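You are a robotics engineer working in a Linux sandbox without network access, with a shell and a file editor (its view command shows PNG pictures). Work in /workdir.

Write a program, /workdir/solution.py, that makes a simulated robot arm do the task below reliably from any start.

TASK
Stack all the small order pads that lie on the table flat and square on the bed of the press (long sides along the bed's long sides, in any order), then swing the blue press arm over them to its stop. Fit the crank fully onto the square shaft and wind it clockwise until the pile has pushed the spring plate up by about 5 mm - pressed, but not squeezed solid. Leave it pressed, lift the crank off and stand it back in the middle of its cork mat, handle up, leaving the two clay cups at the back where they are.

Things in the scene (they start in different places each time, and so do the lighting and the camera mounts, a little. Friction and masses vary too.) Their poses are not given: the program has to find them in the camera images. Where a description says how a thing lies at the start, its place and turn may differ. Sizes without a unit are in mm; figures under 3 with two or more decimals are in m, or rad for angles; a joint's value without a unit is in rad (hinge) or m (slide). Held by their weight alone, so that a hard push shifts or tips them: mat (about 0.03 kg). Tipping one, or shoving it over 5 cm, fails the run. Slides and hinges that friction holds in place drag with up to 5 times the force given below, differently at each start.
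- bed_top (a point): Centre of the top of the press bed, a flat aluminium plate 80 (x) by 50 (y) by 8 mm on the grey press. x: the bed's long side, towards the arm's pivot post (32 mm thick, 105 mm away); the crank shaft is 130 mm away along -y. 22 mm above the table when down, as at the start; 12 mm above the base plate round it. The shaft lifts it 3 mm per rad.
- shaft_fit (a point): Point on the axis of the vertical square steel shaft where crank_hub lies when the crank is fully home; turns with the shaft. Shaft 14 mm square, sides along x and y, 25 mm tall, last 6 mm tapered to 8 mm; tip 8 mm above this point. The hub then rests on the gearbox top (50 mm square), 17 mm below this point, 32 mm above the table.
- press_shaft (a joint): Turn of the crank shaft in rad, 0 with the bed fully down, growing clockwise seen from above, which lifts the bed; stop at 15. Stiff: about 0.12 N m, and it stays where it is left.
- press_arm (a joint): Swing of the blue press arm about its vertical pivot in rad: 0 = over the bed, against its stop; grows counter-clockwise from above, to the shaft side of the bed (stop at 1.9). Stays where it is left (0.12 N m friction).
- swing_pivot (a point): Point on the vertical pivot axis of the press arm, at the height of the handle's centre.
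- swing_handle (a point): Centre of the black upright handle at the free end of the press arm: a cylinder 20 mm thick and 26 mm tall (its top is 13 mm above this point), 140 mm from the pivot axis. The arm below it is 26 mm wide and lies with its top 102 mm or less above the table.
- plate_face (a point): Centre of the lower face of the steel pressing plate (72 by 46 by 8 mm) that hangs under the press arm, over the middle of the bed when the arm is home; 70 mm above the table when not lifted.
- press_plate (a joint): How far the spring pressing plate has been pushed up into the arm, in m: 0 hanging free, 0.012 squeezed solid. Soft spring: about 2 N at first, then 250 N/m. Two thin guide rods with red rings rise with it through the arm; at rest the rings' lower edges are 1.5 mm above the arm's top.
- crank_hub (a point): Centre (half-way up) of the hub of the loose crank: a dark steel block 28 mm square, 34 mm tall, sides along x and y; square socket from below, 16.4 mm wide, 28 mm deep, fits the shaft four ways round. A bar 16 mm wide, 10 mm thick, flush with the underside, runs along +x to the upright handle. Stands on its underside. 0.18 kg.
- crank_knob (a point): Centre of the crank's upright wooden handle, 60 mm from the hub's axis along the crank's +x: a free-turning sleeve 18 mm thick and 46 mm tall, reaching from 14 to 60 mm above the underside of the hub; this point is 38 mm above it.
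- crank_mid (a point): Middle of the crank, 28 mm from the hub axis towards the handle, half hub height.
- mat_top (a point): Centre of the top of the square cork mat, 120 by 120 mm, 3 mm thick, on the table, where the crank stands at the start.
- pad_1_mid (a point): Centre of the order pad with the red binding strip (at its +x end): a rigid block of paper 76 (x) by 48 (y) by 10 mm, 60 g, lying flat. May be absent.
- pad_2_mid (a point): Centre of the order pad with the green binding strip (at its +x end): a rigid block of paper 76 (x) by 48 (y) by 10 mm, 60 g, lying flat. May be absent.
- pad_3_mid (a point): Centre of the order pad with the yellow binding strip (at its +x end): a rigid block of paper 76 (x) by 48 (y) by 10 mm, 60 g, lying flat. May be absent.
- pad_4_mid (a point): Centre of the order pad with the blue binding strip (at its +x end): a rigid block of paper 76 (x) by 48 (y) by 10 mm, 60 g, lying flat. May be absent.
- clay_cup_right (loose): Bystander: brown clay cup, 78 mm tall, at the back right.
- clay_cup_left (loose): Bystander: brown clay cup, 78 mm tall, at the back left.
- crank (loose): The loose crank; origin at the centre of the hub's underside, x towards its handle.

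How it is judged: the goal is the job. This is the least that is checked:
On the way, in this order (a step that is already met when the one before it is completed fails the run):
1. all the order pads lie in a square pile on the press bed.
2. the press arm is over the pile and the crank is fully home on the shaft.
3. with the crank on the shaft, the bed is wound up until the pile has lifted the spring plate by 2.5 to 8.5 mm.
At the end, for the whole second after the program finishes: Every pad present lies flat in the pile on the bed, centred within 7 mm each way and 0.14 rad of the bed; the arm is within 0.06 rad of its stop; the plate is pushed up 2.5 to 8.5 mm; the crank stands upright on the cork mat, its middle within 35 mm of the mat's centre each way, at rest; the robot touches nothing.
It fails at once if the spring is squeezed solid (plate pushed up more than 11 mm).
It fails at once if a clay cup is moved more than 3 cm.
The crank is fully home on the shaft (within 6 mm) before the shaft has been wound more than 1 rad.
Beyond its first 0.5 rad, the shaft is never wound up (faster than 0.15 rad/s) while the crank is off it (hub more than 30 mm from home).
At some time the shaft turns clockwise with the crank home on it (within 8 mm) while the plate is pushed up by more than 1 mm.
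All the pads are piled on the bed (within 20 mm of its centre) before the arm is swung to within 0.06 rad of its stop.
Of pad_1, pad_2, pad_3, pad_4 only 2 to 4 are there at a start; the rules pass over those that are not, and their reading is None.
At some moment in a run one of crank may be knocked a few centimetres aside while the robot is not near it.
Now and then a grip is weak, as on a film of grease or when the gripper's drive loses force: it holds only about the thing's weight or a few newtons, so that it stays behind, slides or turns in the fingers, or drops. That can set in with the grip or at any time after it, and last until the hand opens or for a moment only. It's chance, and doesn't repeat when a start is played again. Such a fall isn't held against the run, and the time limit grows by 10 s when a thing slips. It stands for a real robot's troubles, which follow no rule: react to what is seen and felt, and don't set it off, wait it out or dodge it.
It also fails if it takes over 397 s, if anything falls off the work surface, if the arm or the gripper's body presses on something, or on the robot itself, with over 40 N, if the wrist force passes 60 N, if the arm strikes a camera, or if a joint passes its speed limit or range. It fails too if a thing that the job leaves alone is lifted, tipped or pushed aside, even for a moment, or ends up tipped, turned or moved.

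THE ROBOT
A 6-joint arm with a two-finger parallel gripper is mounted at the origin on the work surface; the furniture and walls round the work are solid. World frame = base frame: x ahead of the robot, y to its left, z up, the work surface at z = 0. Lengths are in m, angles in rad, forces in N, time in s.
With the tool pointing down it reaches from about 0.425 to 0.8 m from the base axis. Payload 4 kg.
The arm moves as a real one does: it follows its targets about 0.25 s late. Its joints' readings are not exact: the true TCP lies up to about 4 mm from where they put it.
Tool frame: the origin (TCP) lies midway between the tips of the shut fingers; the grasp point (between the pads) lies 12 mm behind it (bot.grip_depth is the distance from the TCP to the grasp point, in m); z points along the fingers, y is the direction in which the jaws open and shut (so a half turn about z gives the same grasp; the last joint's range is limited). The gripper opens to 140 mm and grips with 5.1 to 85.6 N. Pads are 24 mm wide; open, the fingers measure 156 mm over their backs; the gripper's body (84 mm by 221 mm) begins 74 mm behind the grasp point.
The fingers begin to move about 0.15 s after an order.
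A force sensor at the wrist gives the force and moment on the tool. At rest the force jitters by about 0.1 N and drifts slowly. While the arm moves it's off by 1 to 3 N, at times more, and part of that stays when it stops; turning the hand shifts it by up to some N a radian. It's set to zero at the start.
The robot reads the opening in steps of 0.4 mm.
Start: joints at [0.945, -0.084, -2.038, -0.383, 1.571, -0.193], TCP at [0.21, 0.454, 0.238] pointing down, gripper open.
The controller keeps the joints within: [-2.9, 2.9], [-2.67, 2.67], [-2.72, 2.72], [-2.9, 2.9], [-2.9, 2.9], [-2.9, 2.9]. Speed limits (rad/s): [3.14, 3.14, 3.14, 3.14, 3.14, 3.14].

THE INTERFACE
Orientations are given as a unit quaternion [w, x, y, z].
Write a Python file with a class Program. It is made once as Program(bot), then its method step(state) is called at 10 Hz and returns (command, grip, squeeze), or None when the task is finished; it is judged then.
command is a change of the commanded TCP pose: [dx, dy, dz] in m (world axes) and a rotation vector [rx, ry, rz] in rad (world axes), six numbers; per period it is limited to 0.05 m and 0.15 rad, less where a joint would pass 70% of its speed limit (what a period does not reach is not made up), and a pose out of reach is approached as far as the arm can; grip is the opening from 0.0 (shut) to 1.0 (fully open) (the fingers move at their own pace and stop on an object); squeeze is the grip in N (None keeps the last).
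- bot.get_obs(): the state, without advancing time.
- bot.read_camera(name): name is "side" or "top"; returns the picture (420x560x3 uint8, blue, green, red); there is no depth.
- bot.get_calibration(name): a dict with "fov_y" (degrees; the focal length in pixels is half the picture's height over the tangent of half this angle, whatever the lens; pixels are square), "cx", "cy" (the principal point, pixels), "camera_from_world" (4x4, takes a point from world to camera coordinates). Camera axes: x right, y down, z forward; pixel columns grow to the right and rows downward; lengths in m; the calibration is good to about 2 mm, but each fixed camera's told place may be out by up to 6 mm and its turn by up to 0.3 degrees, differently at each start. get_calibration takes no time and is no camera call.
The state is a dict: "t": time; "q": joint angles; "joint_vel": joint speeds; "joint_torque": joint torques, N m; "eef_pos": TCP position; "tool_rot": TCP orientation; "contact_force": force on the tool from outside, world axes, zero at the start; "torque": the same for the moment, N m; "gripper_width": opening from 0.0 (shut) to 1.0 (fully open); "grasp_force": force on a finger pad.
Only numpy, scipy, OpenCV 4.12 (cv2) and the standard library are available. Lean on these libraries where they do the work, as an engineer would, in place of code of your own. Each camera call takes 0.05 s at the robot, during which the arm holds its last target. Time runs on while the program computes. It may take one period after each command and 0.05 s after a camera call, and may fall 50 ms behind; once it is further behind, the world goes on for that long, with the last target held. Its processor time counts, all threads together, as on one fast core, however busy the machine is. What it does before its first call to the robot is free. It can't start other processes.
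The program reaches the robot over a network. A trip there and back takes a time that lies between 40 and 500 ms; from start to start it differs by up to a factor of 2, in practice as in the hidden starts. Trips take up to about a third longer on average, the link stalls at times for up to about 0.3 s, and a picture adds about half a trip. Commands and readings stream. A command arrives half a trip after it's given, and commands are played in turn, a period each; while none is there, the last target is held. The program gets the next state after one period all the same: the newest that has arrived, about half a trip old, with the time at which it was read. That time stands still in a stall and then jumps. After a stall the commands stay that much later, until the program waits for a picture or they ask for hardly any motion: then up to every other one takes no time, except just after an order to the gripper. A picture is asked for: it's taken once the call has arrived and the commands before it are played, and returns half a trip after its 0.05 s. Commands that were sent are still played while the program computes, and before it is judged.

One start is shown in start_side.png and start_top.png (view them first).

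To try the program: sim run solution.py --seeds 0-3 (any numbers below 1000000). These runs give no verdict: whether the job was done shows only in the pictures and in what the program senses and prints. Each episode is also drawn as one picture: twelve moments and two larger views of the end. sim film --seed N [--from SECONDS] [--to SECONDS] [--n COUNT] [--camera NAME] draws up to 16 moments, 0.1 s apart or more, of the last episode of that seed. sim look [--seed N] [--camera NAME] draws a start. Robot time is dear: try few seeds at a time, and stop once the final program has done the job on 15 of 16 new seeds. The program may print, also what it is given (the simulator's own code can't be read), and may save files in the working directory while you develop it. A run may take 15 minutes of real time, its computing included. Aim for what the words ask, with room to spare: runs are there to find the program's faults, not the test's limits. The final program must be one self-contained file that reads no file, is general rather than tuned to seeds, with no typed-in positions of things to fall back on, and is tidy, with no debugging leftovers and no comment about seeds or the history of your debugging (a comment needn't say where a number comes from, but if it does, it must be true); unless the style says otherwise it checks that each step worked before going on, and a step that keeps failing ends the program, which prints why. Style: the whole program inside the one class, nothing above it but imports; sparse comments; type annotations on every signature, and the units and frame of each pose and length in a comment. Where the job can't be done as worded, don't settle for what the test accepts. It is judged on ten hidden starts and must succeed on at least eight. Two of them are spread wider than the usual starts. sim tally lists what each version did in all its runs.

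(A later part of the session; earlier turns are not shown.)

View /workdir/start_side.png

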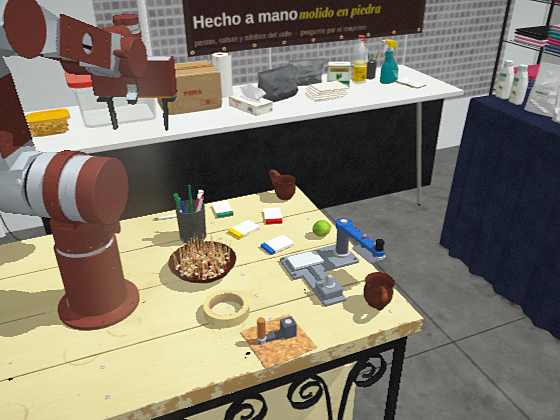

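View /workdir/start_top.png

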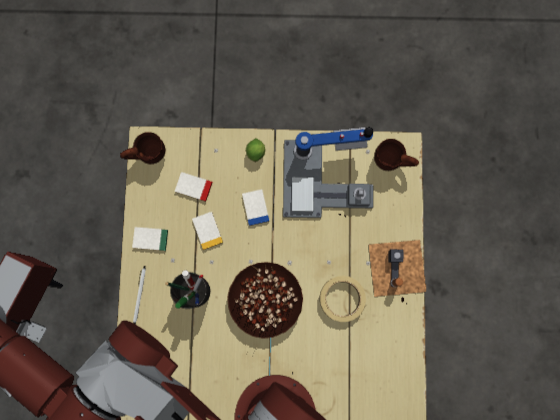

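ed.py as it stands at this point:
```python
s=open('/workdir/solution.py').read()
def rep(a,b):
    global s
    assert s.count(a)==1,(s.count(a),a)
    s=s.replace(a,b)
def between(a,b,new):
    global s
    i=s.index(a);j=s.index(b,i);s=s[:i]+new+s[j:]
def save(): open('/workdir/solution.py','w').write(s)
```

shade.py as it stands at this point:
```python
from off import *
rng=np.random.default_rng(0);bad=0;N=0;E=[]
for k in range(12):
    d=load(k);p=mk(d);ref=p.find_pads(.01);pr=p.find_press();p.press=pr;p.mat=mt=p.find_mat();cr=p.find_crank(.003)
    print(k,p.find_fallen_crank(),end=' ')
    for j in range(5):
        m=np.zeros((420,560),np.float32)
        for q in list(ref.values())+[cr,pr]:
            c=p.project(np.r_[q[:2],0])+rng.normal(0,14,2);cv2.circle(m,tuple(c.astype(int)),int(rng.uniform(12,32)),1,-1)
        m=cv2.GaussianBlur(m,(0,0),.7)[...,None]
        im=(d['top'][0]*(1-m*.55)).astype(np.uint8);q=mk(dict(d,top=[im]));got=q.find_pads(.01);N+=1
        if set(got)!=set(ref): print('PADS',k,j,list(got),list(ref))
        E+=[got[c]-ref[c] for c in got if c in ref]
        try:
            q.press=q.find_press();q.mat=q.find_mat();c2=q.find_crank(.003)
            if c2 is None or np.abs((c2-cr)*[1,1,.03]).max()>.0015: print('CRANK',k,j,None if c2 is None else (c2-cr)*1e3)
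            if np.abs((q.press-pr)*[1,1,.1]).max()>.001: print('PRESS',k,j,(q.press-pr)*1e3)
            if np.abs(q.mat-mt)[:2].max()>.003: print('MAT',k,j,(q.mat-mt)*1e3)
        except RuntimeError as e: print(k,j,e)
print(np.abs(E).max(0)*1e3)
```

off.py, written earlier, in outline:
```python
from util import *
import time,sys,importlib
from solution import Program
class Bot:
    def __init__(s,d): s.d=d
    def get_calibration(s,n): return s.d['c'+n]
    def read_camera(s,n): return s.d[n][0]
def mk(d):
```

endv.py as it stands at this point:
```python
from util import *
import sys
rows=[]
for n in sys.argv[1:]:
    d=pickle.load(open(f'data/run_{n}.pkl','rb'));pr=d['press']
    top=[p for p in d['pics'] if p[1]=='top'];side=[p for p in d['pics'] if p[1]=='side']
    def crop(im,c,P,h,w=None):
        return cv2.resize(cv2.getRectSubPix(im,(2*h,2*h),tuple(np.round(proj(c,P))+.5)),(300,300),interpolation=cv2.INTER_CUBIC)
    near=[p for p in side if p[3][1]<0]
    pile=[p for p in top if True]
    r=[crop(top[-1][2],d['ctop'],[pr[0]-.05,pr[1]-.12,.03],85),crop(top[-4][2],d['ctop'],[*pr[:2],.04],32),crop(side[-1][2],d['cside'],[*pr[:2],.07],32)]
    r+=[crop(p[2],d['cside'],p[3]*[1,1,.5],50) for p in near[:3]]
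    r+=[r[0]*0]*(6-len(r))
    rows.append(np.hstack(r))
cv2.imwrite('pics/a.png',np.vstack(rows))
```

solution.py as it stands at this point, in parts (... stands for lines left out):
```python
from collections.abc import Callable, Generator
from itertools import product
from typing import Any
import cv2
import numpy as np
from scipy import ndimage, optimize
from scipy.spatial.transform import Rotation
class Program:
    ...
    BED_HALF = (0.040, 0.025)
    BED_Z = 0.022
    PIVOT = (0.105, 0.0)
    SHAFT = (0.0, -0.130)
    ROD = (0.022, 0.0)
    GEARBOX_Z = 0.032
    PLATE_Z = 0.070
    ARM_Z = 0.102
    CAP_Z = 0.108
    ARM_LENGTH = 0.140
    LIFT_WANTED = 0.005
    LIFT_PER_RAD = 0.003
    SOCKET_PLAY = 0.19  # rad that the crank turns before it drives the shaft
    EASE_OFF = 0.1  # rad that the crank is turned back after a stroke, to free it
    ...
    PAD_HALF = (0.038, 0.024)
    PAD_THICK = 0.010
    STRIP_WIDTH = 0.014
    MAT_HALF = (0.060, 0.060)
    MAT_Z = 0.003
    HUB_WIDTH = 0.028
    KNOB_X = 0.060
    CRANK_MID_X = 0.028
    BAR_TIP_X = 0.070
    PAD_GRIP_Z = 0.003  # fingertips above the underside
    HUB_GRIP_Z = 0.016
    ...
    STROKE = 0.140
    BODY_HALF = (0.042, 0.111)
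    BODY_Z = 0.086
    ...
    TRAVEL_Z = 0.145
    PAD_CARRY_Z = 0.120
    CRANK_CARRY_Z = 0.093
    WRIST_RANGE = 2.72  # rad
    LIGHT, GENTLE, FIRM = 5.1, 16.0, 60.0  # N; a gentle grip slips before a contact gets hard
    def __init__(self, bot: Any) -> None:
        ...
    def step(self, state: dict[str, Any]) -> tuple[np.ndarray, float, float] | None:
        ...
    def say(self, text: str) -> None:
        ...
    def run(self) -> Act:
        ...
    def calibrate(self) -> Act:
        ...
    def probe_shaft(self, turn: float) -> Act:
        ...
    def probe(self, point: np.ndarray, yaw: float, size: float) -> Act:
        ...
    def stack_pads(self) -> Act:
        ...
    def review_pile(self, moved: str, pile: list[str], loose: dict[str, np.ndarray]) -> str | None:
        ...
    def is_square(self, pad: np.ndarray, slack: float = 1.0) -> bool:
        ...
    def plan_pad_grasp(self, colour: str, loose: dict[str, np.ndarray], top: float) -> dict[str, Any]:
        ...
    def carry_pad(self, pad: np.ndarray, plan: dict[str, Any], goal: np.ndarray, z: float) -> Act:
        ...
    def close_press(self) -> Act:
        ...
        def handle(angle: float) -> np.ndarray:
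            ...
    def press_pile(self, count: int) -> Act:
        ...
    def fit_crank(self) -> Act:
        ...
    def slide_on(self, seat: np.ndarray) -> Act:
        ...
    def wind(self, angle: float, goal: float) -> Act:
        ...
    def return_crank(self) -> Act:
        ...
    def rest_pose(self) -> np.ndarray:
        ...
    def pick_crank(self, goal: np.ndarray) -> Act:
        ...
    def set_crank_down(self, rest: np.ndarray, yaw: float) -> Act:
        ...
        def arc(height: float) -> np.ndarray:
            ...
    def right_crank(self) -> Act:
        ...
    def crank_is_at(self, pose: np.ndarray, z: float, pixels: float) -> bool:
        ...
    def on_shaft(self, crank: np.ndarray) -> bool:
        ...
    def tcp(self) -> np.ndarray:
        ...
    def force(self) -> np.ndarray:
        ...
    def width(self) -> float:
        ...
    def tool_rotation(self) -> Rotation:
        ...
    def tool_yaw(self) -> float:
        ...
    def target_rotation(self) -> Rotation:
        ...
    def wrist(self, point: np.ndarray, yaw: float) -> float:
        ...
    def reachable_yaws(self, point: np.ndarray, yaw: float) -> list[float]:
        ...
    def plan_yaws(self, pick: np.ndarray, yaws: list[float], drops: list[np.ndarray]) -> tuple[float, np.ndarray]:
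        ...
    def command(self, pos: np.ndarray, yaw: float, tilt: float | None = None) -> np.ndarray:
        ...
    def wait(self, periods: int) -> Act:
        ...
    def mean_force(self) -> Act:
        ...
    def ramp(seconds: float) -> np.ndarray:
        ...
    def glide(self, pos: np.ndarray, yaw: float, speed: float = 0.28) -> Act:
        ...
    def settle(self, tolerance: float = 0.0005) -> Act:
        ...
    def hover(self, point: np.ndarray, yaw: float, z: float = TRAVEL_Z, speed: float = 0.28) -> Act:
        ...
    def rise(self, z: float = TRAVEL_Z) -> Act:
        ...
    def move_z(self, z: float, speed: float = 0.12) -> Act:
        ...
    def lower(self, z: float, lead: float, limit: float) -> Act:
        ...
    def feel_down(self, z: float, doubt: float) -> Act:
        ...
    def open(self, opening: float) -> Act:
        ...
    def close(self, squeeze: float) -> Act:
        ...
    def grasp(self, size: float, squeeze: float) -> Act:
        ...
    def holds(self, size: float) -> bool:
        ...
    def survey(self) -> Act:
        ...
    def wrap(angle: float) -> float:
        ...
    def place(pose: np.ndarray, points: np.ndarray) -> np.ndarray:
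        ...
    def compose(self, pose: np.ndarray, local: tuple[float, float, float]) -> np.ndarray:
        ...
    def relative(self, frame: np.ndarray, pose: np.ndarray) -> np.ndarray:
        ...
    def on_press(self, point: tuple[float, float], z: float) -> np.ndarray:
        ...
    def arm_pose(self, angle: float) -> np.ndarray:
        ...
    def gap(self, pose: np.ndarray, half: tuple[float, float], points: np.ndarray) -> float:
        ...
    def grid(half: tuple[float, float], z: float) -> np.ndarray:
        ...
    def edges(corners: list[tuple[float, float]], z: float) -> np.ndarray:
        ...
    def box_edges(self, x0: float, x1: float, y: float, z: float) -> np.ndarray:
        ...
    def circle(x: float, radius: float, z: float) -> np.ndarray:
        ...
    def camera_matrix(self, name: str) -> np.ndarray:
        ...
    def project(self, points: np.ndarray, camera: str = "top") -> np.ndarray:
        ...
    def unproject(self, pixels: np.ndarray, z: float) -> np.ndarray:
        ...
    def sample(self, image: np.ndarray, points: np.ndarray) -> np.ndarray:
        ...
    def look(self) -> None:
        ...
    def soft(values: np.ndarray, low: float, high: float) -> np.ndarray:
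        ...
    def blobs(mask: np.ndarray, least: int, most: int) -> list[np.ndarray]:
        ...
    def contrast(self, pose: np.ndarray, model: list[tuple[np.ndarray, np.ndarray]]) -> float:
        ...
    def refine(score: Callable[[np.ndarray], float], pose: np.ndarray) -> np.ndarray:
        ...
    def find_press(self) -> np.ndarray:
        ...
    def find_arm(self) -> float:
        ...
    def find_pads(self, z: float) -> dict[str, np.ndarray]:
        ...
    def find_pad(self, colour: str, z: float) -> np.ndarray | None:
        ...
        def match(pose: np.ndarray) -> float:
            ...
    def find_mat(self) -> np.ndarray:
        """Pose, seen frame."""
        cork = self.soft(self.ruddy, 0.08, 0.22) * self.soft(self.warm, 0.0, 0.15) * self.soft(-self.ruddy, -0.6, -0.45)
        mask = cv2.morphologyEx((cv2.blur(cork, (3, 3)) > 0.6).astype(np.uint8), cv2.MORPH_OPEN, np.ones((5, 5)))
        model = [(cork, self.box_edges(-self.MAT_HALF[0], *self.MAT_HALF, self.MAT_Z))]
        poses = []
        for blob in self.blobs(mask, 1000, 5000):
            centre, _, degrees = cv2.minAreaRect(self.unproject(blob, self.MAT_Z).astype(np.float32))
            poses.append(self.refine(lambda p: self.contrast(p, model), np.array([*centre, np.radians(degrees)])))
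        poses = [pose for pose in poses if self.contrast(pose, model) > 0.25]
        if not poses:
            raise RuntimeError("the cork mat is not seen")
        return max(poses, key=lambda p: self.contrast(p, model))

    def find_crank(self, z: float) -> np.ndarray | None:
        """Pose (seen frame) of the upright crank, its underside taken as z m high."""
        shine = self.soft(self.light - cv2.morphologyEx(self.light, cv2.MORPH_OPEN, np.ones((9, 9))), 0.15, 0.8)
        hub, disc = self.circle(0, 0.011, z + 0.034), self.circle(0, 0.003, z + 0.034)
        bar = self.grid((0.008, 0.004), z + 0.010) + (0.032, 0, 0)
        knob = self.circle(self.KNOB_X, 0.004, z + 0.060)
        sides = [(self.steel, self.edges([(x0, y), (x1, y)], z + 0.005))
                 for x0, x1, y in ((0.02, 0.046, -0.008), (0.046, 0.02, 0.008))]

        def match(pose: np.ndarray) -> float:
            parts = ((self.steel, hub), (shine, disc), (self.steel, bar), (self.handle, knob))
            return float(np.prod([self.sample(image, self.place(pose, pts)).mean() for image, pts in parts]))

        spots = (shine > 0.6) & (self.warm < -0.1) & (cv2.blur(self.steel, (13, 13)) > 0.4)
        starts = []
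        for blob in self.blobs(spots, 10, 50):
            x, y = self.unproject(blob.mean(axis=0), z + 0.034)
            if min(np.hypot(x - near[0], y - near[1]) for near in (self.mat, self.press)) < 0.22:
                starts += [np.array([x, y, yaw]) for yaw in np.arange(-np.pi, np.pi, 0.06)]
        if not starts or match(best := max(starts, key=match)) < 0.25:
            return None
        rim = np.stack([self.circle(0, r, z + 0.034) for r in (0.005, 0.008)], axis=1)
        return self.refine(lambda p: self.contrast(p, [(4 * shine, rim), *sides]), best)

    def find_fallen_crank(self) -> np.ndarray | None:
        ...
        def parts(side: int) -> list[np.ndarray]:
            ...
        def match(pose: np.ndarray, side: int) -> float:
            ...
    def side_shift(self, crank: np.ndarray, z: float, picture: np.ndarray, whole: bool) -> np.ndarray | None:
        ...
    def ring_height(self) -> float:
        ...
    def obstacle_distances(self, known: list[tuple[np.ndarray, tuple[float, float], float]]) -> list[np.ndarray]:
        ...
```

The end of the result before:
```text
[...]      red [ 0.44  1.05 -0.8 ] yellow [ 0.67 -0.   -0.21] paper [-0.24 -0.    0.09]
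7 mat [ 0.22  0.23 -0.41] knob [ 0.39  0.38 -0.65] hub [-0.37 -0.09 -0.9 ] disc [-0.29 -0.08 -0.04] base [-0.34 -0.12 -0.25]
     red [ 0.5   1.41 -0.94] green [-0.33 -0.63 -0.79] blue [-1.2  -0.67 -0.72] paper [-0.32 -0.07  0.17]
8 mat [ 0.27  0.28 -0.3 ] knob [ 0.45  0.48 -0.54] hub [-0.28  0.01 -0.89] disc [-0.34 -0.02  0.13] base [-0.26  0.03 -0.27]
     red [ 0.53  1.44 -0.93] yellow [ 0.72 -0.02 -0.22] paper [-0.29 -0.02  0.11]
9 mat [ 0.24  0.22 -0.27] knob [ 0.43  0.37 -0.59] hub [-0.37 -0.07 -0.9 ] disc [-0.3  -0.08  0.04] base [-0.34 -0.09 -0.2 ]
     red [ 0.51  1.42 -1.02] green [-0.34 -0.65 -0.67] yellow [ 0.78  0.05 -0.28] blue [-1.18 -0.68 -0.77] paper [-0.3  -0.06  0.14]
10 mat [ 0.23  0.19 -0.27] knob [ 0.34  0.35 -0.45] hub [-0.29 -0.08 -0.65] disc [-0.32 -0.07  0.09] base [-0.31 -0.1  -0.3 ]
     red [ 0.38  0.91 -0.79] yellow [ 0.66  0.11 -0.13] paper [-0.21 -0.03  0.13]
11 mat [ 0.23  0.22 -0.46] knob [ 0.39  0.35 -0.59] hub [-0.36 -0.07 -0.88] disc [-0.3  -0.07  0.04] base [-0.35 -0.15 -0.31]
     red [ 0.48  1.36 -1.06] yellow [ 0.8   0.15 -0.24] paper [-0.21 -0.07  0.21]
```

```bash
cd /workdir; python3 - <<'E'
from ed import *
between("        spots = (shine > 0.6)","        if not starts or match(best := max(starts, key=match)) < 0.25",'''        spots = cv2.GaussianBlur(shine * self.grey, (0, 0), 1.5) * cv2.blur(self.steel, (13, 13))
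        starts = []
        for row, column in np.argwhere((spots > 0.15) & (spots == ndimage.maximum_filter(spots, 9))):
            x, y = self.unproject((column, row), z + 0.034)
            if min(np.hypot(x - near[0], y - near[1]) for near in (self.mat, self.press)) < 0.22:
                starts += [np.array([x, y, yaw]) for yaw in np.arange(-np.pi, np.pi, 0.08)]
''')
between("        mask = cv2.morphologyEx((cv2.blur(cork","        model = [(cork",'''        smooth = cv2.morphologyEx(cv2.blur(cork, (3, 3)), cv2.MORPH_OPEN, np.ones((5, 5)))
''')
rep("for blob in self.blobs(mask, 1000, 5000):","for blob in self.blobs(smooth > 0.6, 1000, 5000) + self.blobs(smooth > 0.3, 1000, 5000):")
save()
E
python3 shade.py; python3 - <<'E'
from off import *
d=load(6);p=mk(d);q=p.find_pads(.01)['red']
m=np.zeros((420,560),np.float32);cv2.circle(m,tuple(p.project(np.r_[q[:2],0]).astype(int)),30,1,-1)
p2=mk(dict(d,top=[(d['top'][0]*(1-.55*m[...,None])).astype(np.uint8)]))
print(p2.find_pads(.01),[len(b) for b in p2.blobs(p2.colours['red']>.5,30,1000)])
g=lambda pose,pts:np.array([np.median(p2.sample(m,p.place(pose,pts))) for m in(p2.warm,p2.ruddy,p2.light,p2.table.astype(float))]).round(2)
print(g(q,p.grid((.003,.02),.01)+(.031,0,0)),g(q,p.grid((.02,.02),.01)))
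cv2.imwrite('pics/a.png',np.vstack([np.hstack([mk(load(k)).table*100+load(k)['top'][0][...,1]//2 for k in r]) for r in((0,1,2),(6,7,10))]))
E
```

View /workdir/pics/a.png

```text
0 None 1 None 2 None CRANK 2 3 [ 1.732 -1.307 -9.28 ]
3 None CRANK 3 1 [  2.09    0.171 -17.519]
4 None CRANK 4 0 [  1.942  -1.292 -65.951]
5 None 6 None PADS 6 0 ['yellow'] ['red', 'yellow']
PADS 6 2 ['yellow'] ['red', 'yellow']
7 None 8 None CRANK 8 3 [ 2.311 -0.024 59.916]
9 None 10 None 11 None [ 0.32   0.331 14.637]
{'yellow': array([ 0.52 ,  0.186, -2.698])} [582, 412, 124, 119, 102, 67, 37]
[ 0.36  0.95 -1.47  1.  ] [-0.25 -0.   -0.66  1.  ]
```

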